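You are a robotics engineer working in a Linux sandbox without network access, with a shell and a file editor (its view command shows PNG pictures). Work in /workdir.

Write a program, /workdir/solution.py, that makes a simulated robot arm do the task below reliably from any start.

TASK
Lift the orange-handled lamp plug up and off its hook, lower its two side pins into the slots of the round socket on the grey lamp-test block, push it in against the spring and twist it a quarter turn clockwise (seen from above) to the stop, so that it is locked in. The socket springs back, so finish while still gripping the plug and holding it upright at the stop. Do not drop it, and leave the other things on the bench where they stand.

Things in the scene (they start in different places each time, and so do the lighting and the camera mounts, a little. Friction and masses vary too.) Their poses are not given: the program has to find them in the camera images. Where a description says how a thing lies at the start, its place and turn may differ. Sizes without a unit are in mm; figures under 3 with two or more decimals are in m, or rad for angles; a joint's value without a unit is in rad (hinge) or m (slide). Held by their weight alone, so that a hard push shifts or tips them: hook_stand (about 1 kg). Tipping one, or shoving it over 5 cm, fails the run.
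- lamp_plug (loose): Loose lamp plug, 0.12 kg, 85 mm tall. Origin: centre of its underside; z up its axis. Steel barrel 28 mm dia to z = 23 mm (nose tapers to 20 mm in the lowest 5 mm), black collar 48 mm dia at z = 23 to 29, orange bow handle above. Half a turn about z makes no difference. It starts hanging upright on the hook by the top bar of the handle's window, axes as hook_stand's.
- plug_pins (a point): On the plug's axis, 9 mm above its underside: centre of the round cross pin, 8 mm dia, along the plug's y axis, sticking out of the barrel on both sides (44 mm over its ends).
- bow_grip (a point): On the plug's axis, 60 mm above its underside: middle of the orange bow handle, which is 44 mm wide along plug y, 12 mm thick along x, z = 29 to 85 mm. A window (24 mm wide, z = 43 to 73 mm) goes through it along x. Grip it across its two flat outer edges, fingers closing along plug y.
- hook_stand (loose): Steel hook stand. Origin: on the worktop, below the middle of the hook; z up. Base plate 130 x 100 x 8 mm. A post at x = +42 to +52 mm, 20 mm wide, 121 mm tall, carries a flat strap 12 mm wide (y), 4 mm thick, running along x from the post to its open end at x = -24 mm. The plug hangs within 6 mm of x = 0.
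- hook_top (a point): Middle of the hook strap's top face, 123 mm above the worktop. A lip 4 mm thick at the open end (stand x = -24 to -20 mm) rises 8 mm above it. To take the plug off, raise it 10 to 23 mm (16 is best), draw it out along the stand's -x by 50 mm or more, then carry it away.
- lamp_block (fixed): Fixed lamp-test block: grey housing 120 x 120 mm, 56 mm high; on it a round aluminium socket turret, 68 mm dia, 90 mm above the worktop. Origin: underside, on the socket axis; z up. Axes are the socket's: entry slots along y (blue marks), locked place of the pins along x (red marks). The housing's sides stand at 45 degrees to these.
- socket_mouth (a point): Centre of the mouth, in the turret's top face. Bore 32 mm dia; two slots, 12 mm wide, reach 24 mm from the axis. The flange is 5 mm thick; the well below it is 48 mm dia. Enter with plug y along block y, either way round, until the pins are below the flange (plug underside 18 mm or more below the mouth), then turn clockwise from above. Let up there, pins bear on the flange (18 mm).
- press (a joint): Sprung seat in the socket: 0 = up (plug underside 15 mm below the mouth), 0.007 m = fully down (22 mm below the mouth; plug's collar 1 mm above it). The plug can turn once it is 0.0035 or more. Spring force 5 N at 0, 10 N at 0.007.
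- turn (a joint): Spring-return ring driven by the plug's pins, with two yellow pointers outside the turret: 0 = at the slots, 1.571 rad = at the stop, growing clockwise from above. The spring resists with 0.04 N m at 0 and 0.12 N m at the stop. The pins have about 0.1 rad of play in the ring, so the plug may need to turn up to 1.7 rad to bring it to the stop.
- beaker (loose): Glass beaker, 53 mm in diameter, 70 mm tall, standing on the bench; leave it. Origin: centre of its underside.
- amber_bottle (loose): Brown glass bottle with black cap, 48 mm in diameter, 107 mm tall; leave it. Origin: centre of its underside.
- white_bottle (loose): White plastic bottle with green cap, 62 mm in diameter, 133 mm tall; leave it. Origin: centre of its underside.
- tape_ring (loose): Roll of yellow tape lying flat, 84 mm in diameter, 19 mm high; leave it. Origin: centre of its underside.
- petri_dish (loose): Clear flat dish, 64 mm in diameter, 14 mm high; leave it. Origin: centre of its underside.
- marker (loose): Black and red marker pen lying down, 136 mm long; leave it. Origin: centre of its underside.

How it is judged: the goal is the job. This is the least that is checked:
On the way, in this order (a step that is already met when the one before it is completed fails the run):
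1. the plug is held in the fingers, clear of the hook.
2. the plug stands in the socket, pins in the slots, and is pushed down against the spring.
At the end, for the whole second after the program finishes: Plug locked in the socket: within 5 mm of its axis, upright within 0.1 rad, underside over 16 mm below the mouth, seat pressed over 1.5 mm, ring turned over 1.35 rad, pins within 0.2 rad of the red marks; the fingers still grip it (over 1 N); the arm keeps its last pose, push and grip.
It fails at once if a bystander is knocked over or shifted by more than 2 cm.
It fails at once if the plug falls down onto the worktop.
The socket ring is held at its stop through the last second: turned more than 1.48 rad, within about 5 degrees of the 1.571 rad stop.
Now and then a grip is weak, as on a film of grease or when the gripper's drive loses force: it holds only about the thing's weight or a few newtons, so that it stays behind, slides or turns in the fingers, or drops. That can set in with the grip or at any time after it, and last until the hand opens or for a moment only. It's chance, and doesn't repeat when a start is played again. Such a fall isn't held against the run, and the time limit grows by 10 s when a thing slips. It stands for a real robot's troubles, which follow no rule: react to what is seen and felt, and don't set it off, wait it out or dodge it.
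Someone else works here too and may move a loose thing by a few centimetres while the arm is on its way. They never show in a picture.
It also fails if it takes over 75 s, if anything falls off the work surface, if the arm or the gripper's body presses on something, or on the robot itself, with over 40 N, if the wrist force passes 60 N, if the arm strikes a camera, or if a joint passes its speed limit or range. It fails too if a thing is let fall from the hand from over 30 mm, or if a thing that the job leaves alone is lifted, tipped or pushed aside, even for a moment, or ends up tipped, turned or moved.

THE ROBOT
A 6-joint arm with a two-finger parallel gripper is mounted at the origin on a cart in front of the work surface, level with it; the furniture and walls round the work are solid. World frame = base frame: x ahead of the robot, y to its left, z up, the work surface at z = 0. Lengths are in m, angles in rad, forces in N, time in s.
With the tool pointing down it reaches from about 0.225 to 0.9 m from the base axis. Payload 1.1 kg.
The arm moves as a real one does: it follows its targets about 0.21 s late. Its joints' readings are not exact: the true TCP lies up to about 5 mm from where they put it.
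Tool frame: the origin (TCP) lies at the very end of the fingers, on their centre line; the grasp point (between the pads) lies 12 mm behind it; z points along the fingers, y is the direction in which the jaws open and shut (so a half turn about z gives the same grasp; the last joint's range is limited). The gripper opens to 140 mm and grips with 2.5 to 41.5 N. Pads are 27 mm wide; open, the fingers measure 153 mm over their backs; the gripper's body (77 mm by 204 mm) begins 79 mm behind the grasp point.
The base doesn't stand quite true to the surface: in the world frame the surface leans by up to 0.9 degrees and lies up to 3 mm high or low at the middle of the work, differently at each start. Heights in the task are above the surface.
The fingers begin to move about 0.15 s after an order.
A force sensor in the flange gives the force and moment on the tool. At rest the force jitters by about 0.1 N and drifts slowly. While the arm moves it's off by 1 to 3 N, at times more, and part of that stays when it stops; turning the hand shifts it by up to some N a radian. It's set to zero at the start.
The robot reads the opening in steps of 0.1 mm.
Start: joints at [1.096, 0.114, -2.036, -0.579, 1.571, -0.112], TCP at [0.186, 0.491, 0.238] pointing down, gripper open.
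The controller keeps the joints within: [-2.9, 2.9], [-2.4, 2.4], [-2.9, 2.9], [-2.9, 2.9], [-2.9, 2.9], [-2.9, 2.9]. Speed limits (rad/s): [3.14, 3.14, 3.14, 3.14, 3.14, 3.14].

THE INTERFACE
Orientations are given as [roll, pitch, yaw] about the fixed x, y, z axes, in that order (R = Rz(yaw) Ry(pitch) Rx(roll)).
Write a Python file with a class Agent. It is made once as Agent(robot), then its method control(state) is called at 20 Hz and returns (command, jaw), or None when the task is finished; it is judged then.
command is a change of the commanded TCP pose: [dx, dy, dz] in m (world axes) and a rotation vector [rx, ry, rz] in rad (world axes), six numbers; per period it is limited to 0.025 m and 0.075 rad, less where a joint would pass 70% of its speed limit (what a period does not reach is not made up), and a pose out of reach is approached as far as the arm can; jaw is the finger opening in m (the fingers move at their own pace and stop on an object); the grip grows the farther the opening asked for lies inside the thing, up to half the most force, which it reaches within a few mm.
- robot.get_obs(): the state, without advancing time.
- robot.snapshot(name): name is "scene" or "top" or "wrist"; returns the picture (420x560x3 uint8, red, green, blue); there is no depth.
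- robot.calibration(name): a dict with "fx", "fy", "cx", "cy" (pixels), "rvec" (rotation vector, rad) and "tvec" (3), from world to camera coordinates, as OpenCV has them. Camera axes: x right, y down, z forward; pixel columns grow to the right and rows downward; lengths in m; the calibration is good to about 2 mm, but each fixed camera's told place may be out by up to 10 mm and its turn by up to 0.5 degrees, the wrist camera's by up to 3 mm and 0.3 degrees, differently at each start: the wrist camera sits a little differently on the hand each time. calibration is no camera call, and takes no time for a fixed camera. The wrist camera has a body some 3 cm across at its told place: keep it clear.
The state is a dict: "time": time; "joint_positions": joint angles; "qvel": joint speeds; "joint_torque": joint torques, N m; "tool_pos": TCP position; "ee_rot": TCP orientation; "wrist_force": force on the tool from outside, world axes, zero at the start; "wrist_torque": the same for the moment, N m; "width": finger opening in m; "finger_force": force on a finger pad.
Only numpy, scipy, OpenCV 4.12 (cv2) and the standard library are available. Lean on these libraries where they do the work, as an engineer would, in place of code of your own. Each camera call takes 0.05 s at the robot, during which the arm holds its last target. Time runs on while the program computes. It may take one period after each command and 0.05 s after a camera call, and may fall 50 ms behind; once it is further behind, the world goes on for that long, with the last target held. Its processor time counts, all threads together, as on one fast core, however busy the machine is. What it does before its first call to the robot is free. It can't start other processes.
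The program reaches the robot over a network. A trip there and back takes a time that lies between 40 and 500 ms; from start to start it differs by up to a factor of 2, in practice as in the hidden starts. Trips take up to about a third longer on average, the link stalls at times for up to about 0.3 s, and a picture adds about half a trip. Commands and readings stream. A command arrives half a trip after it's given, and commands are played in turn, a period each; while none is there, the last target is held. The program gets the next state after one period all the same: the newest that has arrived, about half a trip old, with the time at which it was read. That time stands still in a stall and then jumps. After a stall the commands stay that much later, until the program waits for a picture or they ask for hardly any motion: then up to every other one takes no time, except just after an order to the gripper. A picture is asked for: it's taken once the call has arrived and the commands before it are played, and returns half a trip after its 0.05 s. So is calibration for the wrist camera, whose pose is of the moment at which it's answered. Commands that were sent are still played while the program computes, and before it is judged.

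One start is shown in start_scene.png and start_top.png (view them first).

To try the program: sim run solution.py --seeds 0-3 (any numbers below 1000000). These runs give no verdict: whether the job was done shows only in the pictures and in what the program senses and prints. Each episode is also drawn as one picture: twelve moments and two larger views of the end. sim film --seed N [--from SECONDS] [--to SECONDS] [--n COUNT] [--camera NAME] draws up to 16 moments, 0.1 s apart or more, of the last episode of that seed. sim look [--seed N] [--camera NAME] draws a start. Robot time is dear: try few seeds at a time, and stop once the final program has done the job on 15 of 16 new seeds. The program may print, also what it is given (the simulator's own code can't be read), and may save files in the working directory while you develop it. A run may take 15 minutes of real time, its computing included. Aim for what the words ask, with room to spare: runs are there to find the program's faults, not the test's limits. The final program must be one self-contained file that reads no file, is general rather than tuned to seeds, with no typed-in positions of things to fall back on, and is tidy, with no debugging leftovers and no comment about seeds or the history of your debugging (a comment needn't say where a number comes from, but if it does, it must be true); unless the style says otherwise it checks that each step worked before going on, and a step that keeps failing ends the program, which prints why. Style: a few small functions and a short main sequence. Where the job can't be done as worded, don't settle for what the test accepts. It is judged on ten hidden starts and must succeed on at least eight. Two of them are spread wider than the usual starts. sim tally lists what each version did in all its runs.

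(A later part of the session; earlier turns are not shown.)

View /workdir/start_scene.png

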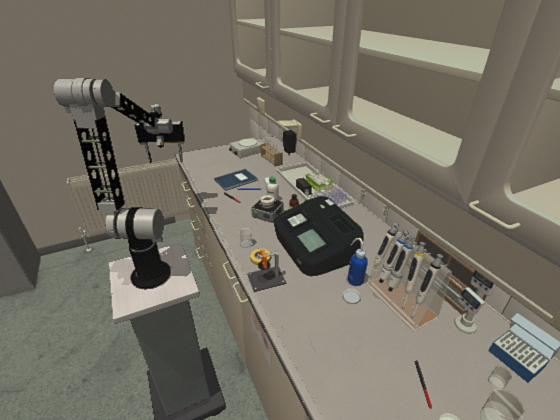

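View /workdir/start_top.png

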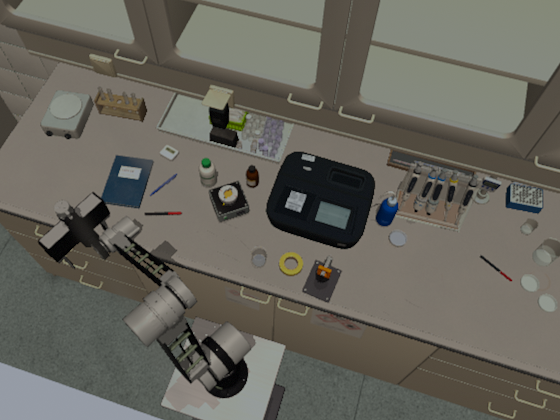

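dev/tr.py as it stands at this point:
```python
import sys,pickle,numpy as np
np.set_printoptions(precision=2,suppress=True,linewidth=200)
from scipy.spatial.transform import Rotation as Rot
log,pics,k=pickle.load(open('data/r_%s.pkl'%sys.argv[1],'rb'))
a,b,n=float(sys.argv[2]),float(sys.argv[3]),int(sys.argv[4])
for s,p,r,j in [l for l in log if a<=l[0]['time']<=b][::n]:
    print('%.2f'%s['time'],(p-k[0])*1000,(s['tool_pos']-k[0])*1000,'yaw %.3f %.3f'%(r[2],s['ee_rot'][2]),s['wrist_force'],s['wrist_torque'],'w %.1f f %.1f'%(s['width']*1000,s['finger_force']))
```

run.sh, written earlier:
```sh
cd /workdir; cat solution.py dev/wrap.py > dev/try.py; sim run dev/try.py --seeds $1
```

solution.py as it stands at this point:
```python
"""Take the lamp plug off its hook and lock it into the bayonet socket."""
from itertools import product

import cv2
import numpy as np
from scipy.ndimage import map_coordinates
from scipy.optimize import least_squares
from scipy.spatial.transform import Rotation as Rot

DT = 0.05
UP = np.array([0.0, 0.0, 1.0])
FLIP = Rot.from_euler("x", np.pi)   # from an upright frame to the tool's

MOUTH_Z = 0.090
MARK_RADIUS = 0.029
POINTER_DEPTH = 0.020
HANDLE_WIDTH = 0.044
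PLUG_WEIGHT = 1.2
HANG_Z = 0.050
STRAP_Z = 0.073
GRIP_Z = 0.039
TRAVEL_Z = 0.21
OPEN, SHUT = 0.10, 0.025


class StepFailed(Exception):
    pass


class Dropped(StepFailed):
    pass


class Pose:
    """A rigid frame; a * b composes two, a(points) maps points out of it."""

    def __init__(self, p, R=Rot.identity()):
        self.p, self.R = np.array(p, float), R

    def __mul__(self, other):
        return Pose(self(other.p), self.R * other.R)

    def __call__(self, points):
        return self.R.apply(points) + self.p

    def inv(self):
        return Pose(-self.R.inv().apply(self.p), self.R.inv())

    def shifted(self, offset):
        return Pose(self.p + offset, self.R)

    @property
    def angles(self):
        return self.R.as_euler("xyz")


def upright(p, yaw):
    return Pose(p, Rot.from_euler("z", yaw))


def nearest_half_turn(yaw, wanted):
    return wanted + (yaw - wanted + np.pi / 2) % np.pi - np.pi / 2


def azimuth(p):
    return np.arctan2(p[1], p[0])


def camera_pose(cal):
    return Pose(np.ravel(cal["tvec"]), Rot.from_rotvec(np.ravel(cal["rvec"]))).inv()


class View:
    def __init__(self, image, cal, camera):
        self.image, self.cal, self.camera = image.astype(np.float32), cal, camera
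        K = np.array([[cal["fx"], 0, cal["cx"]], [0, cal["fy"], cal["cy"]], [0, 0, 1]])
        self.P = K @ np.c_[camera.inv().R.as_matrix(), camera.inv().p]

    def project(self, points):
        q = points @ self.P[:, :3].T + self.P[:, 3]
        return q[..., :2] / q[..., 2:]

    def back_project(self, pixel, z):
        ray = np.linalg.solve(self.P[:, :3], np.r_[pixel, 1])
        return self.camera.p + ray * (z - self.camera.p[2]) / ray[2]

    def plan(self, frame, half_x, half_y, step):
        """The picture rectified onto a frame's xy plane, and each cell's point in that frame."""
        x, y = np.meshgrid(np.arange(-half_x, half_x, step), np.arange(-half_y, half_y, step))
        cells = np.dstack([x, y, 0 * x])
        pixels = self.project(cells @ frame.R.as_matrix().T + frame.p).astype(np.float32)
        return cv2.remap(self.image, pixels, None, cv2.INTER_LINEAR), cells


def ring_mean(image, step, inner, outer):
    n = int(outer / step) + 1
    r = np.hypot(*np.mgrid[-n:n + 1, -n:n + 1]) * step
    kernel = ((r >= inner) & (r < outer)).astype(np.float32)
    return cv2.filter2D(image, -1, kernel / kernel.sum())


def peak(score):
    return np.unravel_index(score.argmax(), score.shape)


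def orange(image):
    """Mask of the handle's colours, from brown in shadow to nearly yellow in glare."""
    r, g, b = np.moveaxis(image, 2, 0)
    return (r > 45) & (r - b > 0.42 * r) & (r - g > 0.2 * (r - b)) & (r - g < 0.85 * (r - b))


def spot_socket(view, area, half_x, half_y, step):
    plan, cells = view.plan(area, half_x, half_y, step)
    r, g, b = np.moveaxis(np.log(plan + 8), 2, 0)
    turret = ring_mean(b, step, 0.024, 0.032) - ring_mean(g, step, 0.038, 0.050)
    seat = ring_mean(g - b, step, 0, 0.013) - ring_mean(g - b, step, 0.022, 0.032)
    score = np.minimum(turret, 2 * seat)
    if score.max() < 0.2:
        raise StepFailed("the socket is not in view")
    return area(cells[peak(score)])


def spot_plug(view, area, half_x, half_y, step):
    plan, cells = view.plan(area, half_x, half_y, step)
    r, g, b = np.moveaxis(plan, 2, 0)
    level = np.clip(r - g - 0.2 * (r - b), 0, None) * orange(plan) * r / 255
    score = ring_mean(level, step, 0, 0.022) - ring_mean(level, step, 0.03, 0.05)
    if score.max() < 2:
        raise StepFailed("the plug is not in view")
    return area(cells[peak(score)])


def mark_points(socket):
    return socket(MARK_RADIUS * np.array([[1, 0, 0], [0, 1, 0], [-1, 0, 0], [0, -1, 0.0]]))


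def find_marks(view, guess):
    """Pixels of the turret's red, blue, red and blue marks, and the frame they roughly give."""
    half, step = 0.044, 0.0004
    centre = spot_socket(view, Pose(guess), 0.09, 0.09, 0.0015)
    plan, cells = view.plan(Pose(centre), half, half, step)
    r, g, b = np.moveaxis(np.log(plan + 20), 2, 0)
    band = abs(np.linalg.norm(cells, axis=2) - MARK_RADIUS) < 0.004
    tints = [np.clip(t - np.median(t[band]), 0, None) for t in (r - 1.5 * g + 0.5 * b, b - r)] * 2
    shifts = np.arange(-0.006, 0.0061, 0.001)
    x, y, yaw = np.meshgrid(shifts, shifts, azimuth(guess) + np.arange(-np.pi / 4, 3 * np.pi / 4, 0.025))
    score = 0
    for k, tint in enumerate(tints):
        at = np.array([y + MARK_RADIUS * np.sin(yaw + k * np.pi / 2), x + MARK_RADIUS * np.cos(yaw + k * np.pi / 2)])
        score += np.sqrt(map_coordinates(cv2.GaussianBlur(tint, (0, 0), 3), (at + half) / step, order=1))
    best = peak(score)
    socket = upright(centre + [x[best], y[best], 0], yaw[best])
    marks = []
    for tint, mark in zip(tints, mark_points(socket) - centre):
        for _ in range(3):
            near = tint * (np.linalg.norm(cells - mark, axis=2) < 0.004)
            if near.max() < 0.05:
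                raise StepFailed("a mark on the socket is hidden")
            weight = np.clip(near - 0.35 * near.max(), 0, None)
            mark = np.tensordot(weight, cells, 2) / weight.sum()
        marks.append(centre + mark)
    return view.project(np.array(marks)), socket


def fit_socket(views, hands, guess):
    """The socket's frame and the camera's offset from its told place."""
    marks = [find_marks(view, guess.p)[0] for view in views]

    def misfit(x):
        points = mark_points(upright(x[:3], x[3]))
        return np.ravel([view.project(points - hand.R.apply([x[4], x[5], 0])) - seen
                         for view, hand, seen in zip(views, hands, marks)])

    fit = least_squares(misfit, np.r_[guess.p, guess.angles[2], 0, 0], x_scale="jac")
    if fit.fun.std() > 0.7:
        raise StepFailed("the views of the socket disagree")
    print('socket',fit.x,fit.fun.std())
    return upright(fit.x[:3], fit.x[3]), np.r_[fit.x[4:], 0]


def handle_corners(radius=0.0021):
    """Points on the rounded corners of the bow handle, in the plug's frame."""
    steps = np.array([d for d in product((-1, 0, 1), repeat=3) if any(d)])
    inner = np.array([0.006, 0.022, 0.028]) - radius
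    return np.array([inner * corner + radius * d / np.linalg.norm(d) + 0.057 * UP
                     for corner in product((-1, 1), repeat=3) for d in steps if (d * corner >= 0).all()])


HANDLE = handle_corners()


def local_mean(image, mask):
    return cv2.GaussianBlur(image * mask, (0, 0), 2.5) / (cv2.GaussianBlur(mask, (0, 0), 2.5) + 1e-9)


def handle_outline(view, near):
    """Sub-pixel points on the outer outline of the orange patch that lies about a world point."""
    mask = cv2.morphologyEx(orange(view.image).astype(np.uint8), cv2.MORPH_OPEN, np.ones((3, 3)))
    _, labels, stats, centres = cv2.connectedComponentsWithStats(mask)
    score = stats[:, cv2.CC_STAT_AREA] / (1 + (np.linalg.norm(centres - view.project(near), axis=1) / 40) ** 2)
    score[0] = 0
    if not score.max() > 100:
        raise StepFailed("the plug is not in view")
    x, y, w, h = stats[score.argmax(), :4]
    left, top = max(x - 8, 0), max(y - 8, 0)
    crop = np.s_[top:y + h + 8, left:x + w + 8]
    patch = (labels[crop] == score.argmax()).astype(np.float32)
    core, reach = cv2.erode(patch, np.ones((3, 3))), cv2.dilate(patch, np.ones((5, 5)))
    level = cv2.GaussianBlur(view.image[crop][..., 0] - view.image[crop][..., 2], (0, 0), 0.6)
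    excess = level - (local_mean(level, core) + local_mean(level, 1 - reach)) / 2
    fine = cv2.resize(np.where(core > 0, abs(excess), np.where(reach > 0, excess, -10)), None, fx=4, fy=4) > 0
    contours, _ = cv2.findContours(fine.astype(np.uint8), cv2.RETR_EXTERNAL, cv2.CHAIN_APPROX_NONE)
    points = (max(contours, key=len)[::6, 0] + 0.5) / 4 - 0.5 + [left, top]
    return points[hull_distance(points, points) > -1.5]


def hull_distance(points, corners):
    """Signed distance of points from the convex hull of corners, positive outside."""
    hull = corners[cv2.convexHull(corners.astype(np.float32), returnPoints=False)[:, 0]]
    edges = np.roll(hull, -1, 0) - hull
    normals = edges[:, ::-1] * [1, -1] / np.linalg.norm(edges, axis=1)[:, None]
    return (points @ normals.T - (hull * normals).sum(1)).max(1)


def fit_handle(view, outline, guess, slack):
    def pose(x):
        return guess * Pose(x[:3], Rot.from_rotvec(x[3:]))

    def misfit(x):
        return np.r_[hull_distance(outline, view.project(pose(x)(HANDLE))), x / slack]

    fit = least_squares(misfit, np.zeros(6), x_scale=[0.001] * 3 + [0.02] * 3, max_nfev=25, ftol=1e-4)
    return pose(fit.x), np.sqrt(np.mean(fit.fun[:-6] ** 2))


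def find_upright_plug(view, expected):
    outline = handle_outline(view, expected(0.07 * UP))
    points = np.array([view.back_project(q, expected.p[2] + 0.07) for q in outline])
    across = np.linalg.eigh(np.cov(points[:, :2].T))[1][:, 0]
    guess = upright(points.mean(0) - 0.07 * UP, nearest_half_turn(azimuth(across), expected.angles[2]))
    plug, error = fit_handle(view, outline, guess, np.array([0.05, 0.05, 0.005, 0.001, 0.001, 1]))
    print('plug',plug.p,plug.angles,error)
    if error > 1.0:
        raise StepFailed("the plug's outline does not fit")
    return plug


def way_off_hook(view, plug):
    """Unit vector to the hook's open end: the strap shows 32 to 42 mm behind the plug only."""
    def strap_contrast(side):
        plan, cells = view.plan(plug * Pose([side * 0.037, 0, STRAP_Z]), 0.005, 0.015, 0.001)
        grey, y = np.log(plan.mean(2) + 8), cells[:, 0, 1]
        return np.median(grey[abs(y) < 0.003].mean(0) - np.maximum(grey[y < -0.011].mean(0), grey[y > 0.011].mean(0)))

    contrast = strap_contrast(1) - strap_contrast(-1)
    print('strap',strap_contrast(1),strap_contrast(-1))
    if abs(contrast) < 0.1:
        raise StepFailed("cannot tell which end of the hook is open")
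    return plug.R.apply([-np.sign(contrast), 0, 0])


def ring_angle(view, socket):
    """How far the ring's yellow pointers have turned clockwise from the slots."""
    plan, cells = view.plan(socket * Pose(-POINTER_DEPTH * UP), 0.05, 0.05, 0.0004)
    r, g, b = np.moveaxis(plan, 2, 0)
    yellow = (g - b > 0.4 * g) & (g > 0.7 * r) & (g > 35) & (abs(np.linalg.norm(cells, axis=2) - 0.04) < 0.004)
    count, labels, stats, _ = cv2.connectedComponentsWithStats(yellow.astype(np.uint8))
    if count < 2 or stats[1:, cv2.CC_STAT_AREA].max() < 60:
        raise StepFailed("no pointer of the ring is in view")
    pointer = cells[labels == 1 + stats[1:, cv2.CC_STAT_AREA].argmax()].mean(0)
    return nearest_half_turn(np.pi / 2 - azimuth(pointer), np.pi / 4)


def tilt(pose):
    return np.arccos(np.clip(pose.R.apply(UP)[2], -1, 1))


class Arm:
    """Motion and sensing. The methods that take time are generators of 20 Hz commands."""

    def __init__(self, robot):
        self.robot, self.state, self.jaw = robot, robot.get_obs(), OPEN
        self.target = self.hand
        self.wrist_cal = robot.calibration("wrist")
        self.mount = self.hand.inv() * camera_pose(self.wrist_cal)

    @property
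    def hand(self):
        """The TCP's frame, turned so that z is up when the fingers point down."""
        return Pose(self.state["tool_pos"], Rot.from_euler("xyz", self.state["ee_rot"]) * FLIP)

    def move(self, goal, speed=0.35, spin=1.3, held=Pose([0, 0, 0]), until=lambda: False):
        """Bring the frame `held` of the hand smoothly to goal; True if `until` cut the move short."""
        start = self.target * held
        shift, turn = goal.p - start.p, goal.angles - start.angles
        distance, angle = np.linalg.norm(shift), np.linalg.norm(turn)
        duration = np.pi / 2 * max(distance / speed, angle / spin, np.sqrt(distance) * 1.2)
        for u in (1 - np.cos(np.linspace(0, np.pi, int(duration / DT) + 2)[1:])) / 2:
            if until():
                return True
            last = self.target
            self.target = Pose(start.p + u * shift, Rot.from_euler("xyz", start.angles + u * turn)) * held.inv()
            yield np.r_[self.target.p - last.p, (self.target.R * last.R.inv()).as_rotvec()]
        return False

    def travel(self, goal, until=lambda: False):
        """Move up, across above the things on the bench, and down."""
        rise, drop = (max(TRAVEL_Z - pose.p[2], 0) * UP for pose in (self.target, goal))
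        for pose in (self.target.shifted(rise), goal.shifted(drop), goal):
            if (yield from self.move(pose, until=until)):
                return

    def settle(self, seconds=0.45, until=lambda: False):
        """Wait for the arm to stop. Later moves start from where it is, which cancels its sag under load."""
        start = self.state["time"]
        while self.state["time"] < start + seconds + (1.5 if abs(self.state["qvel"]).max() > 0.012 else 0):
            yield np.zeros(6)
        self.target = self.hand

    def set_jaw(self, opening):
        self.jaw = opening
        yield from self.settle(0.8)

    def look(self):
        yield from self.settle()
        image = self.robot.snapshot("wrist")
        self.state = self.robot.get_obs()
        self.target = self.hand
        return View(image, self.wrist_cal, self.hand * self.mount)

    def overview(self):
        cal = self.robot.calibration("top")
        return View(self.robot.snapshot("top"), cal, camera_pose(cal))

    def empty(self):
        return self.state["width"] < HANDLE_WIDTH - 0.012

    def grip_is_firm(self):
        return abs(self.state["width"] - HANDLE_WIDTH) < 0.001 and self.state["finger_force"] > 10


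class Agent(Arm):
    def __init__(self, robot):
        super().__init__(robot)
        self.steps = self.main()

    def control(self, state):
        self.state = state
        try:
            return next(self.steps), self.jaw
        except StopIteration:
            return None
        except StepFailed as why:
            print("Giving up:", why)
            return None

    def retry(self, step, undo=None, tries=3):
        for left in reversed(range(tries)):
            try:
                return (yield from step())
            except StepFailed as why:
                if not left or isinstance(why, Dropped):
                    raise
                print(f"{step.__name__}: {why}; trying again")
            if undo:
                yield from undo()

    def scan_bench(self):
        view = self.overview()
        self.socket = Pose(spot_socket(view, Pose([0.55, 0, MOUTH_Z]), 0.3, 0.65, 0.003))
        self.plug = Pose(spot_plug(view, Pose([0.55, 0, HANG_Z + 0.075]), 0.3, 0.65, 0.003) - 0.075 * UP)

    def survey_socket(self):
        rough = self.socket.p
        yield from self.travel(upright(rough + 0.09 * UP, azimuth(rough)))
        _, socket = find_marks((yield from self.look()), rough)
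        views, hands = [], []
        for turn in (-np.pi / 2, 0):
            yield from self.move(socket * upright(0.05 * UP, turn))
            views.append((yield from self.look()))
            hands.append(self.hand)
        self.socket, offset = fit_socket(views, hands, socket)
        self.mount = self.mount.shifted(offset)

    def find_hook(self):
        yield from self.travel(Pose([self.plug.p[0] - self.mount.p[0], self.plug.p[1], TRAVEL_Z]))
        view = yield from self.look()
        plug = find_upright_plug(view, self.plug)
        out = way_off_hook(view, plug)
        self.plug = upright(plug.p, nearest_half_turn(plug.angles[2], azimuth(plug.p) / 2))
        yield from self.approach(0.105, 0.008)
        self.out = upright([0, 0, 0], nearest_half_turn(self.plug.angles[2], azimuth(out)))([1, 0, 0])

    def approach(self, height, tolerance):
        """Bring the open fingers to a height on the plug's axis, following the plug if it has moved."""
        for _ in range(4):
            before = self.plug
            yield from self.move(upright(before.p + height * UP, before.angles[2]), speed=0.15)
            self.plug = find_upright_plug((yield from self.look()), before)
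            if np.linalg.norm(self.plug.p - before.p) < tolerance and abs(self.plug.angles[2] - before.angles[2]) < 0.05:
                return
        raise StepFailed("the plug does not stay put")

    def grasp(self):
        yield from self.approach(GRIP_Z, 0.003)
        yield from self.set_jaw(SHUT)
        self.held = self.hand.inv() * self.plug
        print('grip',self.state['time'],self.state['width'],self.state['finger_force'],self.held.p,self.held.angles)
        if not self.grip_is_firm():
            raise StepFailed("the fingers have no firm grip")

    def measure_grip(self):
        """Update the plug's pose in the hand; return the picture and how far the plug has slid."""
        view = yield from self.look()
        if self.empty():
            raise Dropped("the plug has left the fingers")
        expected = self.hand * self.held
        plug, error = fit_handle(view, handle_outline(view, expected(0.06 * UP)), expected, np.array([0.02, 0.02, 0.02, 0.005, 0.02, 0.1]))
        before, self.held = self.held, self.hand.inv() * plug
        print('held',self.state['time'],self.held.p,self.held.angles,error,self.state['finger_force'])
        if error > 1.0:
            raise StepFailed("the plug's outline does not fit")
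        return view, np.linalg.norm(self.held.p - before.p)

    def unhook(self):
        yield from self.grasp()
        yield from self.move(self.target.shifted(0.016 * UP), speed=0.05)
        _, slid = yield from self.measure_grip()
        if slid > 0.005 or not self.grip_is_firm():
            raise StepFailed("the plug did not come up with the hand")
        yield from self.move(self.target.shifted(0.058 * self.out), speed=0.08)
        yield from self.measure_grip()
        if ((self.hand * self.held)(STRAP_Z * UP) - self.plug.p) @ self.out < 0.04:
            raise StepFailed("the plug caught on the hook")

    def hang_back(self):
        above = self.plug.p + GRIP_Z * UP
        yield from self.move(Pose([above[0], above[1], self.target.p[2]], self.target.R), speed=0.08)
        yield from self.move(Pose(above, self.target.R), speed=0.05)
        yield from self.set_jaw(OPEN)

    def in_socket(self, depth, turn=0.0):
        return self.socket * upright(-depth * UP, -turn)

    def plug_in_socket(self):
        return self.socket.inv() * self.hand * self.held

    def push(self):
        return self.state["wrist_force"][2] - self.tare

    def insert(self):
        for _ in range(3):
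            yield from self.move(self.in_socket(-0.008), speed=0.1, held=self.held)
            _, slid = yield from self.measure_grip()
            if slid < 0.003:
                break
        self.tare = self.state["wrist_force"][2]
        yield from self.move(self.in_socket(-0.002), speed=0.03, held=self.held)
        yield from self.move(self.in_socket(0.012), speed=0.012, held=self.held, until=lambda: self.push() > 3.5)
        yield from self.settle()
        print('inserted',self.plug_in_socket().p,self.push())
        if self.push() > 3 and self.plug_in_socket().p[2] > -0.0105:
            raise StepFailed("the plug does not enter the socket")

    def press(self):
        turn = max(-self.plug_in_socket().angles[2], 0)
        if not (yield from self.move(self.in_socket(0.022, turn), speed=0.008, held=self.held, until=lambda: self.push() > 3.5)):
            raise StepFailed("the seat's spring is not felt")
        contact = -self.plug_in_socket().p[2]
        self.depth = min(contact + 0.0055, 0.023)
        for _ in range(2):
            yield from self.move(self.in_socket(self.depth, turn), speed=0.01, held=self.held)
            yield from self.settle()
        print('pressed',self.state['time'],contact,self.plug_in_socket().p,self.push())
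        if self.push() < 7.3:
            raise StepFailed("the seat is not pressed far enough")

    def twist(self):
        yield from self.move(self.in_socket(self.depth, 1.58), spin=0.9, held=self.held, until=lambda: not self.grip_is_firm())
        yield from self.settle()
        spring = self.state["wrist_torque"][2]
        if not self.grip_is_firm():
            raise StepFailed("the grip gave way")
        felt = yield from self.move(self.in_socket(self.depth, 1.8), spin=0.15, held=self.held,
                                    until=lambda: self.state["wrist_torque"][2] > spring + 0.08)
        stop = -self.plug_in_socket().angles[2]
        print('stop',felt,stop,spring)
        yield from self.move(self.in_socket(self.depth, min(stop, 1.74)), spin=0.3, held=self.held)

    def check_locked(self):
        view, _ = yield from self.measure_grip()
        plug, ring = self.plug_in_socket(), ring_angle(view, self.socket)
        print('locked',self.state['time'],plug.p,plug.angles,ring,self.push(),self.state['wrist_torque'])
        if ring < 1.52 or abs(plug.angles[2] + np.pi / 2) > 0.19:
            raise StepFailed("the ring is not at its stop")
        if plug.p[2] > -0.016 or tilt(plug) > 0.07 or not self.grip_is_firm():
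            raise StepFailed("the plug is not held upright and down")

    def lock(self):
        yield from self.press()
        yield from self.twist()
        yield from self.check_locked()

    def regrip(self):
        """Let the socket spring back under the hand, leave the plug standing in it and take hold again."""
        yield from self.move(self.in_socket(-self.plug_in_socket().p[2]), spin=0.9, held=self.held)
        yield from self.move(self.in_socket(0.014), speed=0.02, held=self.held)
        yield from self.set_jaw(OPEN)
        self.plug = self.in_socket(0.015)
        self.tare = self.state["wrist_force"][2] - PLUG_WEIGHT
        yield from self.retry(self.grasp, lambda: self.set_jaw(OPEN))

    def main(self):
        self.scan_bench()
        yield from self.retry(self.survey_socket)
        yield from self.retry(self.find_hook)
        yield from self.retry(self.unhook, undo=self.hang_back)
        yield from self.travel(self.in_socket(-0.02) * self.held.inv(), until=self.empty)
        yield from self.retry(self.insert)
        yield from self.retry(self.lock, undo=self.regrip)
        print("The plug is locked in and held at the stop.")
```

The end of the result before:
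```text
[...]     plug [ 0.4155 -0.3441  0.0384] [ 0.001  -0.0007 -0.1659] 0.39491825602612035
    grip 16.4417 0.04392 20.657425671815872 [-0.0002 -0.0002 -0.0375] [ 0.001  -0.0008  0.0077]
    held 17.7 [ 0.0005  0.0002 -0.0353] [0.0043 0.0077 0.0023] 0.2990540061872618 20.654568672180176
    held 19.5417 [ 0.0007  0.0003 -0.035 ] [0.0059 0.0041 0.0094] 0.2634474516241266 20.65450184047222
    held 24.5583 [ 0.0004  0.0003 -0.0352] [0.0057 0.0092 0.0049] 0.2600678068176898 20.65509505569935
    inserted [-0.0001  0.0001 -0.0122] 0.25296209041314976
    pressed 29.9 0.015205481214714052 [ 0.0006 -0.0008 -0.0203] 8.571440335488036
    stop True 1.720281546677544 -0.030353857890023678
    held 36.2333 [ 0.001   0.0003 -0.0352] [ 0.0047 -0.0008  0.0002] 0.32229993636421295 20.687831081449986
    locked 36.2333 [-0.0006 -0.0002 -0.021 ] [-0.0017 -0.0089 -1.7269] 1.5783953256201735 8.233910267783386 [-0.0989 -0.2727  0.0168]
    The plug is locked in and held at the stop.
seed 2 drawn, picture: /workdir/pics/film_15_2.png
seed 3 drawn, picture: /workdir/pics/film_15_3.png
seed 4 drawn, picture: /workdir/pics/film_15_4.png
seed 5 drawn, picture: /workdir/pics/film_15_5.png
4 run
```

```bash
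cd /workdir; python3 - <<'E'
s=open('solution.py').read()
s=s.replace("""            raise StepFailed("the fingers have no firm grip")
""","""            raise StepFailed("the fingers have no firm grip")
        yield from self.measure_grip()
""")
s=s.replace("if slid > 0.005 or","if slid > 0.003 or")
s=s.replace("""            yield from self.settle()
        print('pressed'""","""            yield from self.settle()
        _, slid = yield from self.measure_grip()
        print('pressed'""")
s=s.replace("if self.push() < 7.3:","if self.push() < 6 or slid > 0.0018:").replace("contact + 0.0055","contact + 0.0057")
# waiting is counted from the last command that moved something
s=s.replace("""            yield np.r_[self.target.p - last.p,""","""            self.still_at = self.state["time"] + 0.45
            yield np.r_[self.target.p - last.p,""")
i=s.index("    def settle"); j=s.index("    def look")
s=s[:i]+'''    def settle(self):
        """Wait for the arm to stop. Later moves start from where it is, which cancels its sag under load."""
        while self.state["time"] < self.still_at + (1.5 if abs(self.state["qvel"]).max() > 0.012 else 0):
            yield np.zeros(6)
        self.target = self.hand

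    def set_jaw(self, opening):
        self.jaw, self.still_at = opening, self.state["time"] + 0.9
        yield from self.settle()

'''+s[j:]
s=s.replace("        self.target = self.hand\n        self.wrist_cal","        self.target, self.still_at = self.hand, 0.0\n        self.wrist_cal")
open('solution.py','w').write(s)
E
bash dev/run.sh 6-13 > log1.txt; grep -v -E "^    (plug|strap|socket|held|grip|inserted) |drawn|printed" log1.txt
```

```text
seed 6: ran (39.77 s, 0.07 s of it while the program computed)
  peaks (forces smoothed over 0.04 s; joint_speed as a share of its limit): {'wrist_N': 7.71, 'joint_speed': 0.39}
    id 25993_55
    pressed 31.725 0.0149614431577249 [ 0.0002 -0.0011 -0.0199] 8.583204612051114
    stop True 1.7199614617673582 0.2398737005628619
    locked 38.1583 [-0.0009 -0.0001 -0.0211] [-0.0012 -0.005  -1.7278] 1.5847632405072574 8.392499763806159 [-0.1651 -0.4813  0.3474]
    The plug is locked in and held at the stop.
seed 7: ran (42.31 s, 0.07 s of it while the program computed)
  peaks (forces smoothed over 0.04 s; joint_speed as a share of its limit): {'wrist_N': 7.96, 'joint_speed': 0.4}
    id 25993_230
    unhook: the plug did not come up with the hand; trying again
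    pressed 34.575 0.014821257713861828 [ 0.0006 -0.001  -0.0199] 8.378431747633144
    stop True 1.7137844148042838 0.07320744789975016
    locked 40.725 [-0.0005 -0.0005 -0.0208] [ 0.0016 -0.0075 -1.7113] 1.5678782093483736 8.535541646934238 [-0.2619 -0.3938  0.081 ]
    The plug is locked in and held at the stop.
seed 8: ran (38.08 s, 0.06 s of it while the program computed)
  peaks (forces smoothed over 0.04 s; joint_speed as a share of its limit): {'wrist_N': 8.18, 'joint_speed': 0.4}
    id 25993_719
    pressed 30.4083 0.015023814076513292 [ 0.0003 -0.0009 -0.0201] 7.864774779284067
    stop True 1.7183830045129578 0.04837750067286209
    locked 36.525 [-0.0009 -0.0003 -0.0211] [-0.0011 -0.005  -1.7207] 1.5804923740408685 7.8968291680244675 [-0.7252 -0.2213  0.111 ]
    The plug is locked in and held at the stop.
seed 9: ran (38.87 s, 0.06 s of it while the program computed)
  peaks (forces smoothed over 0.04 s; joint_speed as a share of its limit): {'wrist_N': 8.15, 'joint_speed': 0.4}
    id 25993_129
    pressed 30.8917 0.015758193152262505 [ 0.0002 -0.001  -0.0209] 8.188216890989171
    stop True 1.7236913341506215 0.19875535858327006
    locked 37.225 [-0.0005  0.0001 -0.0215] [-0.0008 -0.0043 -1.7264] 1.5903410602398722 8.048943071114122 [-0.5677 -0.1722  0.2776]
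    The plug is locked in and held at the stop.
seed 10: ran (36.76 s, 0.05 s of it while the program computed)
  peaks (forces smoothed over 0.04 s; joint_speed as a share of its limit): {'wrist_N': 7.89, 'joint_speed': 0.4}
    id 26040_950
    pressed 28.975 0.014393610363069312 [ 0.0008 -0.0006 -0.0194] 8.230952469089432
    stop True 1.7137401055088288 0.13089658409464097
    locked 35.2083 [-0.0009 -0.0006 -0.0204] [-0.0024 -0.0043 -1.7221] 1.5800198189867265 8.589962951737444 [-0.6025 -0.132   0.1654]
    The plug is locked in and held at the stop.
seed 11: ran (39.73 s, 0.06 s of it while the program computed)
  peaks (forces smoothed over 0.04 s; joint_speed as a share of its limit): {'wrist_N': 11.48, 'joint_speed': 0.4}
    id 26042_307
    pressed 31.9667 0.013595300598995434 [-0.0001 -0.0011 -0.0185] 8.404575533798663
    stop True 1.715656840631567 0.1341375576476864
    locked 38.125 [-0.0006 -0.0009 -0.0194] [-0.0035 -0.0105 -1.7188] 1.5697111400260813 8.409868588097268 [-0.9012 -0.7366  0.1447]
    The plug is locked in and held at the stop.
seed 12: ran (37.38 s, 0.06 s of it while the program computed)
  peaks (forces smoothed over 0.04 s; joint_speed as a share of its limit): {'wrist_N': 8.13, 'joint_speed': 0.4}
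    id 26043_315
    pressed 29.6833 0.014548787074438747 [ 0.0003 -0.001  -0.0195] 9.308774009700093
    stop True 1.7197960097229628 0.12471606985411739
    locked 35.8083 [-0.0007 -0.0007 -0.0205] [ 0.0043 -0.0069 -1.7309] 1.5750842137312708 8.989744835994545 [-0.4711 -0.258   0.2674]
    The plug is locked in and held at the stop.
seed 13: ran (36.8 s, 0.06 s of it while the program computed)
  peaks (forces smoothed over 0.04 s; joint_speed as a share of its limit): {'wrist_N': 7.85, 'joint_speed': 0.4}
    id 26061_162
    pressed 29.1167 0.014934101632380535 [ 0.0001 -0.0011 -0.0201] 8.59816239494573
    stop True 1.7236610548211697 0.05302656072512766
    locked 35.25 [-0.0003 -0.0004 -0.0206] [ 0.001  -0.0057 -1.7297] 1.5819233954861223 7.350702461174001 [-0.1588 -0.6577  0.1498]
    The plug is locked in and held at the stop.
8 run
```

```bash
cd /workdir; grep -A24 "seed 7: " log1.txt;  grep -A20 "seed 11: " log1.txt; python3 dev/tr.py 25993_230 15.5 23 3; python3 dev/tr.py 26042_307 25 38 4; grep "plug \[" log1.txt | awk '{print $2,$3,$4,$5}' | tr '\n' ' ' | fold -w 200
```

```text
seed 7: ran (42.31 s, 0.07 s of it while the program computed)
  peaks (forces smoothed over 0.04 s; joint_speed as a share of its limit): {'wrist_N': 7.96, 'joint_speed': 0.4}
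  printed:
    id 25993_230
    socket [ 0.4785  0.2802  0.0918  1.4209  0.0019 -0.0002] 0.11870157070511993
    plug [ 0.4521 -0.2882  0.0466] [-0.      0.      0.0268] 0.40302263425029927
    strap 0.6202431 0.0004976988
    plug [ 0.4519 -0.2885  0.0427] [ 0.0003 -0.0002  0.0334] 0.31568589264863817
    plug [ 0.4519 -0.2885  0.0434] [ 0.001  -0.0012  0.037 ] 0.4736881781460598
    grip 16.2667 0.04392 20.655950903892517 [-0.0001 -0.     -0.038 ] [ 0.0007 -0.0015  0.0033]
    held 16.5167 [ 0.0008  0.0002 -0.0365] [ 0.0027 -0.0033 -0.0014] 0.27086790081691164 12.829896658658981
    held 17.7583 [ 0.0006 -0.0002 -0.0515] [-0.0033  0.0032  0.0054] 0.27240242992586366 12.287175804376602
    unhook: the plug did not come up with the hand; trying again
    plug [ 0.4524 -0.2882  0.0437] [ 0.0011 -0.0013  0.0454] 0.5023499064935105
    grip 20.875 0.04392 20.657722279429436 [ 0.0006  0.0004 -0.0387] [ 0.0014 -0.0015  0.0086]
    held 21.1333 [ 0.0012  0.0002 -0.0374] [ 0.0022 -0.0009  0.0055] 0.27111085612893515 20.657486021518707
    held 22.4 [ 0.0012  0.0002 -0.0375] [ 0.0026 -0.0016  0.0041] 0.2738607369314991 20.656570941209793
    held 24.275 [ 0.0012  0.0002 -0.0374] [ 0.0022 -0.0002  0.0122] 0.2892034475117739 20.656972378492355
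    held 29.125 [ 0.0012  0.0003 -0.0374] [ 0.0035 -0.0009  0.0078] 0.2260698802594587 20.656529366970062
    inserted [-0.      0.0001 -0.0121] 0.3257467455768662
    held 34.575 [ 0.0012  0.0002 -0.0375] [ 0.0024 -0.0015  0.0052] 0.2786041681215032 20.653407722711563
    pressed 34.575 0.014821257713861828 [ 0.0006 -0.001  -0.0199] 8.378431747633144
    stop True 1.7137844148042838 0.07320744789975016
    held 40.725 [ 0.0018  0.0002 -0.0373] [ 0.0014 -0.01    0.011 ] 0.2656697715091871 20.690485071390867
    locked 40.725 [-0.0005 -0.0005 -0.0208] [ 0.0016 -0.0075 -1.7113] 1.5678782093483736 8.535541646934238 [-0.2619 -0.3938  0.081 ]
seed 11: ran (39.73 s, 0.06 s of it while the program computed)
  peaks (forces smoothed over 0.04 s; joint_speed as a share of its limit): {'wrist_N': 11.48, 'joint_speed': 0.4}
  printed:
    id 26042_307
    socket [0.6005 0.1896 0.0832 1.5794 0.0038 0.0018] 0.0807195751706907
    plug [ 0.3961 -0.3363  0.0437] [-0.     -0.0002 -0.2066] 0.38287126870880084
    strap 0.6974883 0.0006387234
    plug [ 0.396  -0.3369  0.0443] [-0.0002 -0.0005 -0.2036] 0.27668375812227464
    plug [ 0.3957 -0.3367  0.0441] [-0.0007 -0.0011 -0.1964] 0.4403496315813345
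    grip 16.925 0.04392 20.746861696243286 [-0.0004  0.     -0.0392] [-0.0005 -0.0014  0.0068]
    held 17.1833 [ 0.0004  0.0001 -0.0379] [-0.0062 -0.0039  0.0021] 0.2502243893595743 20.74662834405899
    held 18.4417 [ 0.0004  0.     -0.0379] [-0.0073 -0.0039  0.005 ] 0.20915872430363086 18.658335506916046
    held 20.4583 [ 0.0049 -0.     -0.0539] [-0.0061  0.043   0.012 ] 0.2628366580366259 20.749855935573578
    held 25.2667 [-0.0053 -0.0002 -0.0538] [-0.0061  0.1955 -0.0005] 0.30990249443956736 20.74977546930313
    held 26.4833 [-0.0054 -0.0003 -0.0536] [-0.007   0.196  -0.0015] 0.2389675524988921 20.749710202217102
    inserted [-0.0001 -0.     -0.0119] 0.5981516493745275
    held 31.9667 [-0.0056 -0.0003 -0.0535] [-0.0046  0.2025  0.0101] 0.3745078179446824 20.750074088573456
    pressed 31.9667 0.013595300598995434 [-0.0001 -0.0011 -0.0185] 8.404575533798663
    stop True 1.715656840631567 0.1341375576476864
    held 38.125 [-0.005  -0.0001 -0.0539] [-0.0051  0.1926  0.0085] 0.34260962889907604 20.75347065925598
    locked 38.125 [-0.0006 -0.0009 -0.0194] [-0.0035 -0.0105 -1.7188] 1.5697111400260813 8.409868588097268 [-0.9012 -0.7366  0.1447]
15.51 [ -26.42 -568.67  -10.11] [ -26.48 -568.64  -10.25] yaw 0.034 0.034 [-0.38 -3.92  0.32] [-0.08 -0.01 -0.03] w 99.9 f 0.0
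15.65 [ -26.42 -568.67  -10.11] [ -26.5  -568.63  -10.3 ] yaw 0.034 0.034 [-0.27 -3.86  0.38] [-0.09 -0.   -0.04] w 92.6 f 0.0
15.81 [ -26.42 -568.67  -10.11] [ -26.5  -568.62  -10.32] yaw 0.034 0.034 [-0.27 -3.91  0.36] [-0.1   0.01 -0.03] w 60.3 f 0.0
15.96 [ -26.42 -568.67  -10.11] [ -26.5  -568.63  -10.32] yaw 0.034 0.034 [-0.44 -3.82  0.79] [-0.07  0.01 -0.02] w 43.9 f 20.7
16.11 [ -26.42 -568.67  -10.11] [ -26.52 -568.63  -10.33] yaw 0.034 0.034 [-0.46 -3.56  0.75] [-0.09  0.03 -0.05] w 43.9 f 20.7
16.27 [ -26.42 -568.67  -10.11] [ -26.51 -568.63  -10.32] yaw 0.034 0.034 [-0.55 -3.73  0.41] [-0.11  0.04 -0.04] w 43.9 f 20.7
16.67 [ -26.53 -568.67   -7.56] [ -26.53 -568.66  -10.33] yaw 0.034 0.034 [-0.43 -3.74  0.22] [-0.08  0.   -0.03] w 43.9 f 12.3
16.82 [ -26.53 -568.67   -1.18] [ -26.53 -568.65  -10.32] yaw 0.034 0.034 [-0.34 -3.65  0.18] [-0.08 -0.01 -0.05] w 43.9 f 12.3
16.97 [ -26.53 -568.67    4.41] [ -27.41 -567.96   -8.93] yaw 0.034 0.034 [-0.44 -3.8  -1.17] [-0.08  0.   -0.05] w 43.9 f 12.3
17.10 [ -26.53 -568.67    5.68] [ -27.39 -567.97   -3.9 ] yaw 0.034 0.034 [-0.07 -3.19 -1.6 ] [-0.06 -0.01 -0.04] w 43.9 f 12.3
17.27 [ -26.53 -568.67    5.68] [ -26.6  -568.6     2.82] yaw 0.034 0.034 [ 0.05 -3.52 -1.03] [-0.08  0.01 -0.02] w 43.9 f 12.3
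17.42 [ -26.53 -568.67    5.68] [ -26.54 -568.65    4.98] yaw 0.034 0.034 [-0.51 -3.7  -1.25] [-0.09 -0.01 -0.04] w 43.9 f 12.3
17.80 [ -26.64 -568.64    5.47] [ -26.61 -568.6     5.5 ] yaw 0.034 0.034 [-0.46 -3.33 -1.34] [-0.07  0.02 -0.03] w 43.9 f 12.3
17.95 [ -26.64 -568.64    2.41] [ -26.54 -568.6     5.6 ] yaw 0.034 0.034 [-0.45 -3.21 -1.54] [-0.07  0.   -0.03] w 43.9 f 12.3
18.11 [ -26.64 -568.64   -4.23] [ -26.53 -568.61    5.62] yaw 0.034 0.034 [-0.45 -3.39 -1.32] [-0.08 -0.01 -0.03] w 43.9 f 12.3
18.25 [ -26.64 -568.64   -8.98] [ -25.61 -569.28    4.94] yaw 0.034 0.034 [-0.38 -3.28  1.41] [ 0.    0.04 -0.03] w 43.9 f 12.3
18.41 [ -26.64 -568.64   -9.34] [ -25.4  -569.49   -0.89] yaw 0.034 0.034 [ 0.04 -3.67  1.71] [-0.14 -0.02 -0.03] w 43.9 f 12.3
18.54 [ -26.64 -568.64   -9.34] [ -26.14 -568.89   -6.22] yaw 0.034 0.034 [-0.31 -3.71  1.5 ] [-0.14 -0.02 -0.04] w 43.9 f 12.3
18.70 [ -26.64 -568.64   -9.34] [ -26.73 -568.4    -8.83] yaw 0.034 0.034 [-0.78 -3.52  0.29] [-0.08  0.02 -0.02] w 55.7 f 0.0
18.85 [ -26.64 -568.64   -9.34] [ -26.59 -568.51   -9.04] yaw 0.034 0.034 [-0.12 -3.54  0.49] [-0.07 -0.01 -0.03] w 87.1 f 0.0
19.01 [ -26.64 -568.64   -9.34] [ -26.51 -568.57   -9.05] yaw 0.034 0.034 [-0.39 -3.9   0.32] [-0.1  -0.02 -0.03] w 99.5 f 0.0
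19.16 [ -26.64 -568.64   -9.34] [ -26.51 -568.57   -9.1 ] yaw 0.034 0.034 [-0.28 -3.77  0.33] [-0.09 -0.01 -0.04] w 99.9 f 0.0
19.29 [ -26.64 -568.64   -9.34] [ -26.49 -568.57   -9.13] yaw 0.037 0.034 [-0.24 -3.7   0.18] [-0.08  0.   -0.05] w 99.9 f 0.0
19.46 [ -26.64 -568.64   -9.34] [ -26.52 -568.59   -9.15] yaw 0.037 0.034 [-0.32 -3.68  0.06] [-0.1  -0.01 -0.01] w 99.9 f 0.0
19.62 [ -26.64 -568.64   -9.34] [ -26.49 -568.67   -9.2 ] yaw 0.037 0.036 [-0.62 -3.55  0.03] [-0.09  0.01 -0.03] w 99.9 f 0.0
20.01 [ -26.6  -568.61   -9.36] [ -26.6  -568.6    -9.37] yaw 0.037 0.037 [-0.64 -3.45  0.05] [-0.07  0.01 -0.03] w 99.9 f 0.0
20.18 [ -26.6  -568.61   -9.36] [ -26.6  -568.6    -9.36] yaw 0.037 0.037 [-0.47 -3.26 -0.06] [-0.07  0.   -0.02] w 99.9 f 0.0
20.32 [ -26.6  -568.61   -9.36] [ -26.6  -568.6    -9.36] yaw 0.037 0.037 [-0.48 -3.34 -0.03] [-0.08 -0.01 -0.02] w 91.2 f 0.0
20.48 [ -26.6  -568.61   -9.36] [ -26.63 -568.65   -9.36] yaw 0.037 0.037 [-0.71 -3.24  0.09] [-0.08 -0.   -0.02] w 60.3 f 0.0
20.62 [ -26.6  -568.61   -9.36] [ -26.69 -568.77   -9.36] yaw 0.037 0.037 [-0.22 -3.35  0.16] [-0.06 -0.02 -0.01] w 43.9 f 20.7
20.77 [ -26.6  -568.61   -9.36] [ -26.69 -568.77   -9.36] yaw 0.037 0.037 [-0.31 -3.33  0.14] [-0.06 -0.02 -0.05] w 43.9 f 20.7
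21.19 [ -26.69 -568.76   -9.03] [ -26.7  -568.77   -9.36] yaw 0.037 0.037 [-0.37 -3.35  0.32] [-0.05 -0.03 -0.03] w 43.9 f 20.7
21.33 [ -26.69 -568.76   -4.68] [ -26.7  -568.77   -9.36] yaw 0.037 0.037 [-0.29 -3.41  0.18] [-0.07 -0.04 -0.03] w 43.9 f 20.7
21.48 [ -26.69 -568.76    1.97] [ -26.71 -568.76   -9.34] yaw 0.037 0.037 [-0.26 -3.23 -0.53] [-0.09 -0.02 -0.03] w 43.9 f 20.7
21.62 [ -26.69 -568.76    6.32] [ -27.65 -568.02   -7.9 ] yaw 0.037 0.037 [-0.24 -3.64 -2.19] [-0.09 -0.01 -0.04] w 43.9 f 20.7
21.78 [ -26.69 -568.76    6.64] [ -27.34 -568.27   -1.05] yaw 0.037 0.037 [ 0.09 -3.9  -1.74] [-0.09 -0.   -0.03] w 43.9 f 20.7
21.93 [ -26.69 -568.76    6.64] [ -26.72 -568.76    4.41] yaw 0.037 0.037 [-0.09 -2.95 -1.42] [-0.07 -0.   -0.04] w 43.9 f 20.7
22.02 [ -26.69 -568.76    6.64] [ -26.7  -568.77    5.73] yaw 0.037 0.037 [-0.29 -3.28 -1.28] [-0.1   0.01 -0.05] w 43.9 f 20.7
22.45 [ -27.05 -568.72    6.44] [ -26.77 -568.72    6.48] yaw 0.037 0.037 [-0.09 -3.39 -1.6 ] [-0.08  0.01 -0.03] w 43.9 f 20.7
22.62 [ -31.   -568.85    6.44] [ -26.74 -568.75    6.57] yaw 0.037 0.037 [-0.12 -3.31 -1.59] [-0.09  0.01 -0.02] w 43.9 f 20.7
22.77 [ -39.05 -569.12    6.44] [ -26.91 -569.17    6.98] yaw 0.037 0.037 [ 0.33 -3.31 -1.52] [-0.09 -0.01 -0.04] w 43.9 f 20.7
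22.92 [ -49.87 -569.48    6.44] [ -30.3  -569.23    6.93] yaw 0.037 0.037 [ 0.07 -3.35 -0.89] [-0.09 -0.02 -0.05] w 43.9 f 20.7
25.01 [ 0.3  -7.16 61.6 ] [ 0.16 -6.85 62.07] yaw 1.567 1.567 [ 1.02 -0.95 -1.61] [-0.03  0.   -0.01] w 43.9 f 20.7
25.47 [ 0.16 -5.23 61.79] [-0.02 -6.87 61.39] yaw 1.579 1.567 [ 0.93 -1.22 -1.47] [-0.06 -0.01 -0.01] w 43.9 f 20.8
25.66 [ 0.16 -5.23 61.79] [-0.61 -3.85 60.51] yaw 1.579 1.575 [ 1.21 -0.25 -0.72] [-0.06  0.01 -0.03] w 43.9 f 20.8
25.86 [ 0.16 -5.23 61.79] [-0.65 -4.95 59.87] yaw 1.579 1.577 [ 1.16 -1.31 -1.47] [-0.19  0.   -0.  ] w 43.9 f 20.7
26.06 [ 0.16 -5.23 61.79] [-0.09 -4.77 61.15] yaw 1.579 1.579 [ 0.57 -1.47 -1.37] [-0.19 -0.01 -0.01] w 43.9 f 20.7
26.52 [ 0.06 -5.14 61.28] [ 0.06 -5.16 61.56] yaw 1.579 1.579 [ 0.38 -1.38 -1.51] [-0.2  -0.   -0.01] w 43.9 f 20.8
26.73 [ 0.11 -5.18 56.74] [ 0.09 -5.23 61.57] yaw 1.579 1.579 [ 0.5  -1.33 -1.57] [-0.2   0.   -0.01] w 43.9 f 20.8
26.93 [ 0.12 -5.19 55.52] [ 0.42 -5.21 60.66] yaw 1.580 1.579 [ 0.56 -1.13 -1.73] [-0.2  -0.02  0.01] w 43.9 f 20.7
27.11 [ 0.12 -5.19 54.73] [ 0.03 -5.31 56.75] yaw 1.580 1.579 [ 0.7  -1.18 -1.39] [-0.2  -0.   -0.01] w 43.9 f 20.8
27.32 [ 0.12 -5.19 53.24] [ 0.18 -5.29 55.56] yaw 1.580 1.579 [ 1.03 -1.3  -1.23] [-0.19  0.02 -0.  ] w 43.9 f 20.7
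27.53 [ 0.12 -5.19 51.23] [ 0.19 -5.3  54.46] yaw 1.580 1.579 [ 1.21 -0.99 -1.6 ] [-0.19  0.01  0.  ] w 43.9 f 20.8
27.73 [ 0.12 -5.19 48.92] [ 0.16 -5.3  52.76] yaw 1.580 1.579 [ 1.14 -1.71 -1.57] [-0.2  -0.01 -0.02] w 43.9 f 20.7
27.93 [ 0.12 -5.19 46.57] [ 0.14 -5.3  50.66] yaw 1.580 1.579 [ 0.82 -1.18 -1.15] [-0.19  0.   -0.01] w 43.9 f 20.7
28.09 [ 0.12 -5.19 44.46] [ 0.15 -5.3  48.84] yaw 1.580 1.579 [ 0.94 -1.03 -0.89] [-0.19 -0.01  0.  ] w 43.9 f 20.7
28.31 [ 0.12 -5.19 42.82] [ 0.14 -5.3  46.37] yaw 1.580 1.579 [ 0.7  -1.08 -0.53] [-0.19  0.01 -0.02] w 43.9 f 20.8
28.52 [ 0.12 -5.19 41.85] [ 0.14 -5.29 44.37] yaw 1.580 1.579 [ 0.32 -0.48 -1.  ] [-0.2   0.01  0.  ] w 43.9 f 20.7
28.73 [ 0.12 -5.19 41.62] [ 0.14 -5.29 42.79] yaw 1.580 1.579 [ 0.84 -0.88 -1.15] [-0.18 -0.    0.  ] w 43.9 f 20.8
28.91 [ 0.12 -5.19 41.62] [ 0.14 -5.3  41.97] yaw 1.580 1.579 [ 0.99 -1.16 -0.98] [-0.19  0.   -0.  ] w 43.9 f 20.7
29.12 [ 0.12 -5.19 41.62] [ 0.16 -5.29 41.7 ] yaw 1.580 1.579 [ 0.64 -1.26 -0.98] [-0.18 -0.   -0.02] w 43.9 f 20.7
29.33 [ 0.16 -5.29 41.45] [ 0.16 -5.29 41.66] yaw 1.579 1.579 [ 0.52 -1.4  -0.8 ] [-0.2  -0.02  0.01] w 43.9 f 20.8
29.52 [ 0.15 -5.28 40.74] [ 0.16 -5.29 41.57] yaw 1.579 1.579 [ 0.65 -1.56 -0.86] [-0.18  0.   -0.01] w 43.9 f 20.7
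29.73 [ 0.15 -5.27 39.62] [ 0.15 -5.3  41.13] yaw 1.579 1.579 [ 0.71 -1.28 -0.79] [-0.19  0.    0.01] w 43.9 f 20.7
29.93 [ 0.14 -5.26 38.22] [ 0.14 -5.29 40.28] yaw 1.579 1.579 [ 0.72 -1.65 -1.17] [-0.18  0.   -0.  ] w 43.9 f 20.7
30.12 [ 0.14 -5.24 36.66] [ 0.78 -5.1  40.02] yaw 1.579 1.580 [-0.19 -1.31  2.67] [-0.06  0.14  0.03] w 43.9 f 20.8
30.33 [ 0.13 -5.21 35.49] [ 1.14 -5.02 38.95] yaw 1.579 1.580 [-0.04 -1.5   4.33] [0.02 0.14 0.02] w 43.9 f 20.7
30.52 [ 0.12 -5.19 34.32] [ 1.12 -5.02 37.57] yaw 1.579 1.580 [ 1.03 -1.03  5.29] [ 0.03 -0.04 -0.01] w 43.9 f 20.7
30.73 [ 0.12 -5.19 34.32] [ 1.13 -5.01 36.12] yaw 1.579 1.580 [ 0.8  -1.12  5.79] [0.07 0.02 0.01] w 43.9 f 20.7
30.92 [ 0.12 -5.19 34.32] [ 1.14 -5.   35.62] yaw 1.579 1.580 [ 0.48 -1.19  6.68] [0.08 0.09 0.02] w 43.9 f 20.8
31.12 [ 0.63 -5.09 34.95] [ 1.15 -5.01 35.53] yaw 1.580 1.580 [ 0.28 -1.3   6.75] [0.09 0.12 0.01] w 43.9 f 20.8
31.31 [ 0.12 -5.19 34.32] [ 1.15 -5.   35.5 ] yaw 1.579 1.580 [ 0.48 -1.39  6.56] [0.09 0.07 0.02] w 43.9 f 20.7
31.51 [ 0.12 -5.19 34.32] [ 1.1  -5.05 35.26] yaw 1.579 1.580 [ 1.39 -0.73  6.73] [ 0.16 -0.14 -0.01] w 43.9 f 20.7
31.98 [ 1.09 -5.07 35.14] [ 1.09 -5.08 35.13] yaw 1.579 1.580 [ 2.05 -0.71  6.89] [ 0.21 -0.25 -0.04] w 43.9 f 20.8
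32.22 [ 0.92 -5.07 35.12] [ 1.09 -5.08 35.14] yaw 1.549 1.580 [ 2.02 -0.7   6.79] [ 0.2  -0.24 -0.05] w 43.9 f 20.7
32.42 [ 0.53 -5.06 35.08] [ 1.   -5.09 34.97] yaw 1.481 1.568 [ 1.19 -1.02  6.92] [ 0.23 -0.18 -0.02] w 43.9 f 20.7
32.61 [-0.05 -5.   35.03] [ 0.76 -5.19 34.48] yaw 1.378 1.529 [ 1.24 -0.56  7.53] [ 0.3  -0.15 -0.01] w 43.9 f 20.7
32.82 [-0.78 -4.84 34.95] [ 0.42 -5.31 34.11] yaw 1.245 1.450 [0.78 0.43 6.85] [ 0.56 -0.13  0.03] w 43.9 f 20.7
33.02 [-1.62 -4.55 34.87] [-0.08 -5.25 34.12] yaw 1.089 1.344 [0.81 0.83 6.86] [ 0.58 -0.22  0.03] w 43.9 f 20.7
33.22 [-2.48 -4.1  34.78] [-0.68 -5.01 34.15] yaw 0.917 1.208 [0.52 1.1  6.68] [ 0.62 -0.35  0.04] w 43.9 f 20.7
33.42 [-3.29 -3.51 34.68] [-1.39 -4.8  34.16] yaw 0.739 1.050 [0.94 0.97 6.59] [ 0.53 -0.41  0.09] w 43.9 f 20.7
33.61 [-3.98 -2.81 34.58] [-2.12 -4.53 34.17] yaw 0.564 0.885 [-0.13  0.05  6.77] [ 0.43 -0.47  0.07] w 43.9 f 20.7
33.80 [-4.52 -2.07 34.49] [-2.81 -4.15 34.47] yaw 0.399 0.716 [-0.06  0.16  5.89] [ 0.34 -0.49  0.1 ] w 43.9 f 20.7
34.01 [-4.89 -1.37 34.41] [-3.49 -3.64 34.84] yaw 0.254 0.536 [-1.03  0.24  6.35] [ 0.19 -0.51  0.11] w 43.9 f 20.7
34.21 [-5.12 -0.77 34.35] [-3.95 -3.08 34.83] yaw 0.135 0.375 [-1.51  0.86  5.85] [ 0.08 -0.43  0.11] w 43.9 f 20.7
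34.41 [-5.24 -0.32 34.3 ] [-4.31 -2.56 34.72] yaw 0.049 0.235 [-1.87  1.34  7.31] [-0.01 -0.43  0.11] w 43.9 f 20.7
34.60 [-5.3  -0.06 34.28] [-4.66 -2.16 34.56] yaw -0.001 0.127 [-2.12  1.17  6.47] [-0.04 -0.58  0.12] w 43.9 f 20.7
34.73 [-5.31 -0.   34.27] [-4.94 -1.94 34.46] yaw -0.012 0.072 [-0.49  1.94  6.19] [-0.01 -0.75  0.13] w 43.9 f 20.7
35.02 [-5.31 -0.   34.27] [-5.01 -1.62 34.45] yaw -0.012 0.000 [-1.05  1.64  6.8 ] [-0.1  -0.61  0.13] w 43.9 f 20.7
35.21 [-5.31 -0.   34.27] [-5.02 -1.59 34.44] yaw -0.012 -0.011 [-1.21  2.08  6.57] [-0.07 -0.59  0.13] w 43.9 f 20.7
35.41 [-5.02 -1.58 34.46] [-5.02 -1.59 34.45] yaw -0.014 -0.014 [-1.18  2.    6.63] [-0.08 -0.6   0.14] w 43.9 f 20.7
35.61 [-5.03 -1.48 34.45] [-5.02 -1.58 34.45] yaw -0.022 -0.015 [-1.08  1.96  6.56] [-0.07 -0.6   0.14] w 43.9 f 20.7
35.81 [-5.05 -1.29 34.44] [-5.02 -1.56 34.45] yaw -0.037 -0.018 [-1.    1.73  6.8 ] [-0.08 -0.59  0.15] w 43.9 f 20.7
36.00 [-5.08 -1.02 34.42] [-5.01 -1.5  34.45] yaw -0.058 -0.027 [-1.41  1.48  6.69] [-0.09 -0.59  0.12] w 43.9 f 20.7
36.21 [-5.11 -0.69 34.4 ] [-5.02 -1.39 34.45] yaw -0.083 -0.043 [-1.11  0.89  6.63] [-0.16 -0.59  0.14] w 43.9 f 20.7
36.41 [-5.14 -0.33 34.38] [-5.02 -1.22 34.43] yaw -0.112 -0.065 [-1.57  1.12  6.53] [-0.19 -0.59  0.12] w 43.9 f 20.7
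36.60 [-5.16  0.03 34.35] [-5.03 -1.04 34.39] yaw -0.141 -0.090 [-1.51  0.92  6.81] [-0.28 -0.59  0.1 ] w 43.9 f 20.7
36.82 [-5.17  0.38 34.33] [-5.02 -0.83 34.36] yaw -0.169 -0.121 [-1.33 -0.17  6.3 ] [-0.34 -0.61  0.09] w 43.9 f 20.7
37.01 [-5.18  0.68 34.3 ] [-4.99 -0.6  34.35] yaw -0.193 -0.148 [-1.46  0.38  6.08] [-0.43 -0.64  0.24] w 43.9 f 20.8
37.20 [-5.25  0.71 34.27] [-4.95 -0.33 34.36] yaw -0.152 -0.172 [-0.97  0.51  6.59] [-0.53 -0.68  0.5 ] w 43.9 f 20.8
37.41 [-5.26  0.72 34.27] [-4.93 -0.16 34.37] yaw -0.147 -0.177 [-0.97  0.27  6.63] [-0.56 -0.7   0.47] w 43.9 f 20.7
37.59 [-5.26  0.72 34.27] [-5.    0.1  34.34] yaw -0.147 -0.157 [-0.97 -1.2   6.45] [-0.95 -0.71  0.21] w 43.9 f 20.8
37.81 [-5.26  0.72 34.27] [-4.99  0.2  34.32] yaw -0.147 -0.150 [-0.91 -1.07  6.83] [-0.89 -0.69  0.17] w 43.9 f 20.8
[ 0.4562 -0.4656 0.0523] [ 0.4557 -0.4659 0.0506] [ 0.4554 -0.466 0.0498] [ 0.4521 -0.2882 0.0466] [ 0.4519 -0.2885 0.0427] [ 0.4519 -0.2885 0.0434] [ 0.4524 -0.2882 0.0437] [ 0.4158 -0.3537 0.0519] [
 0.4156 -0.3535 0.0481] [ 0.415 -0.3534 0.0475] [ 0.4575 -0.3956 0.0487] [ 0.4572 -0.3961 0.0495] [ 0.4568 -0.3963 0.0495] [ 0.4377 -0.2474 0.049 [ 0.4372 -0.248 0.045 [ 0.4369 -0.2484 0.0457] [ 0.396
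1 -0.3363 0.0437] [ 0.396 -0.3369 0.0443] [ 0.3957 -0.3367 0.0441] [ 0.4428 -0.2848 0.0521] [ 0.4431 -0.2853 0.0512] [ 0.4428 -0.2855 0.0512] [ 0.4027 -0.2867 0.0478] [ 0.4024 -0.2868 0.0476] [ 0.4021
 -0.2865 0.0477]
```

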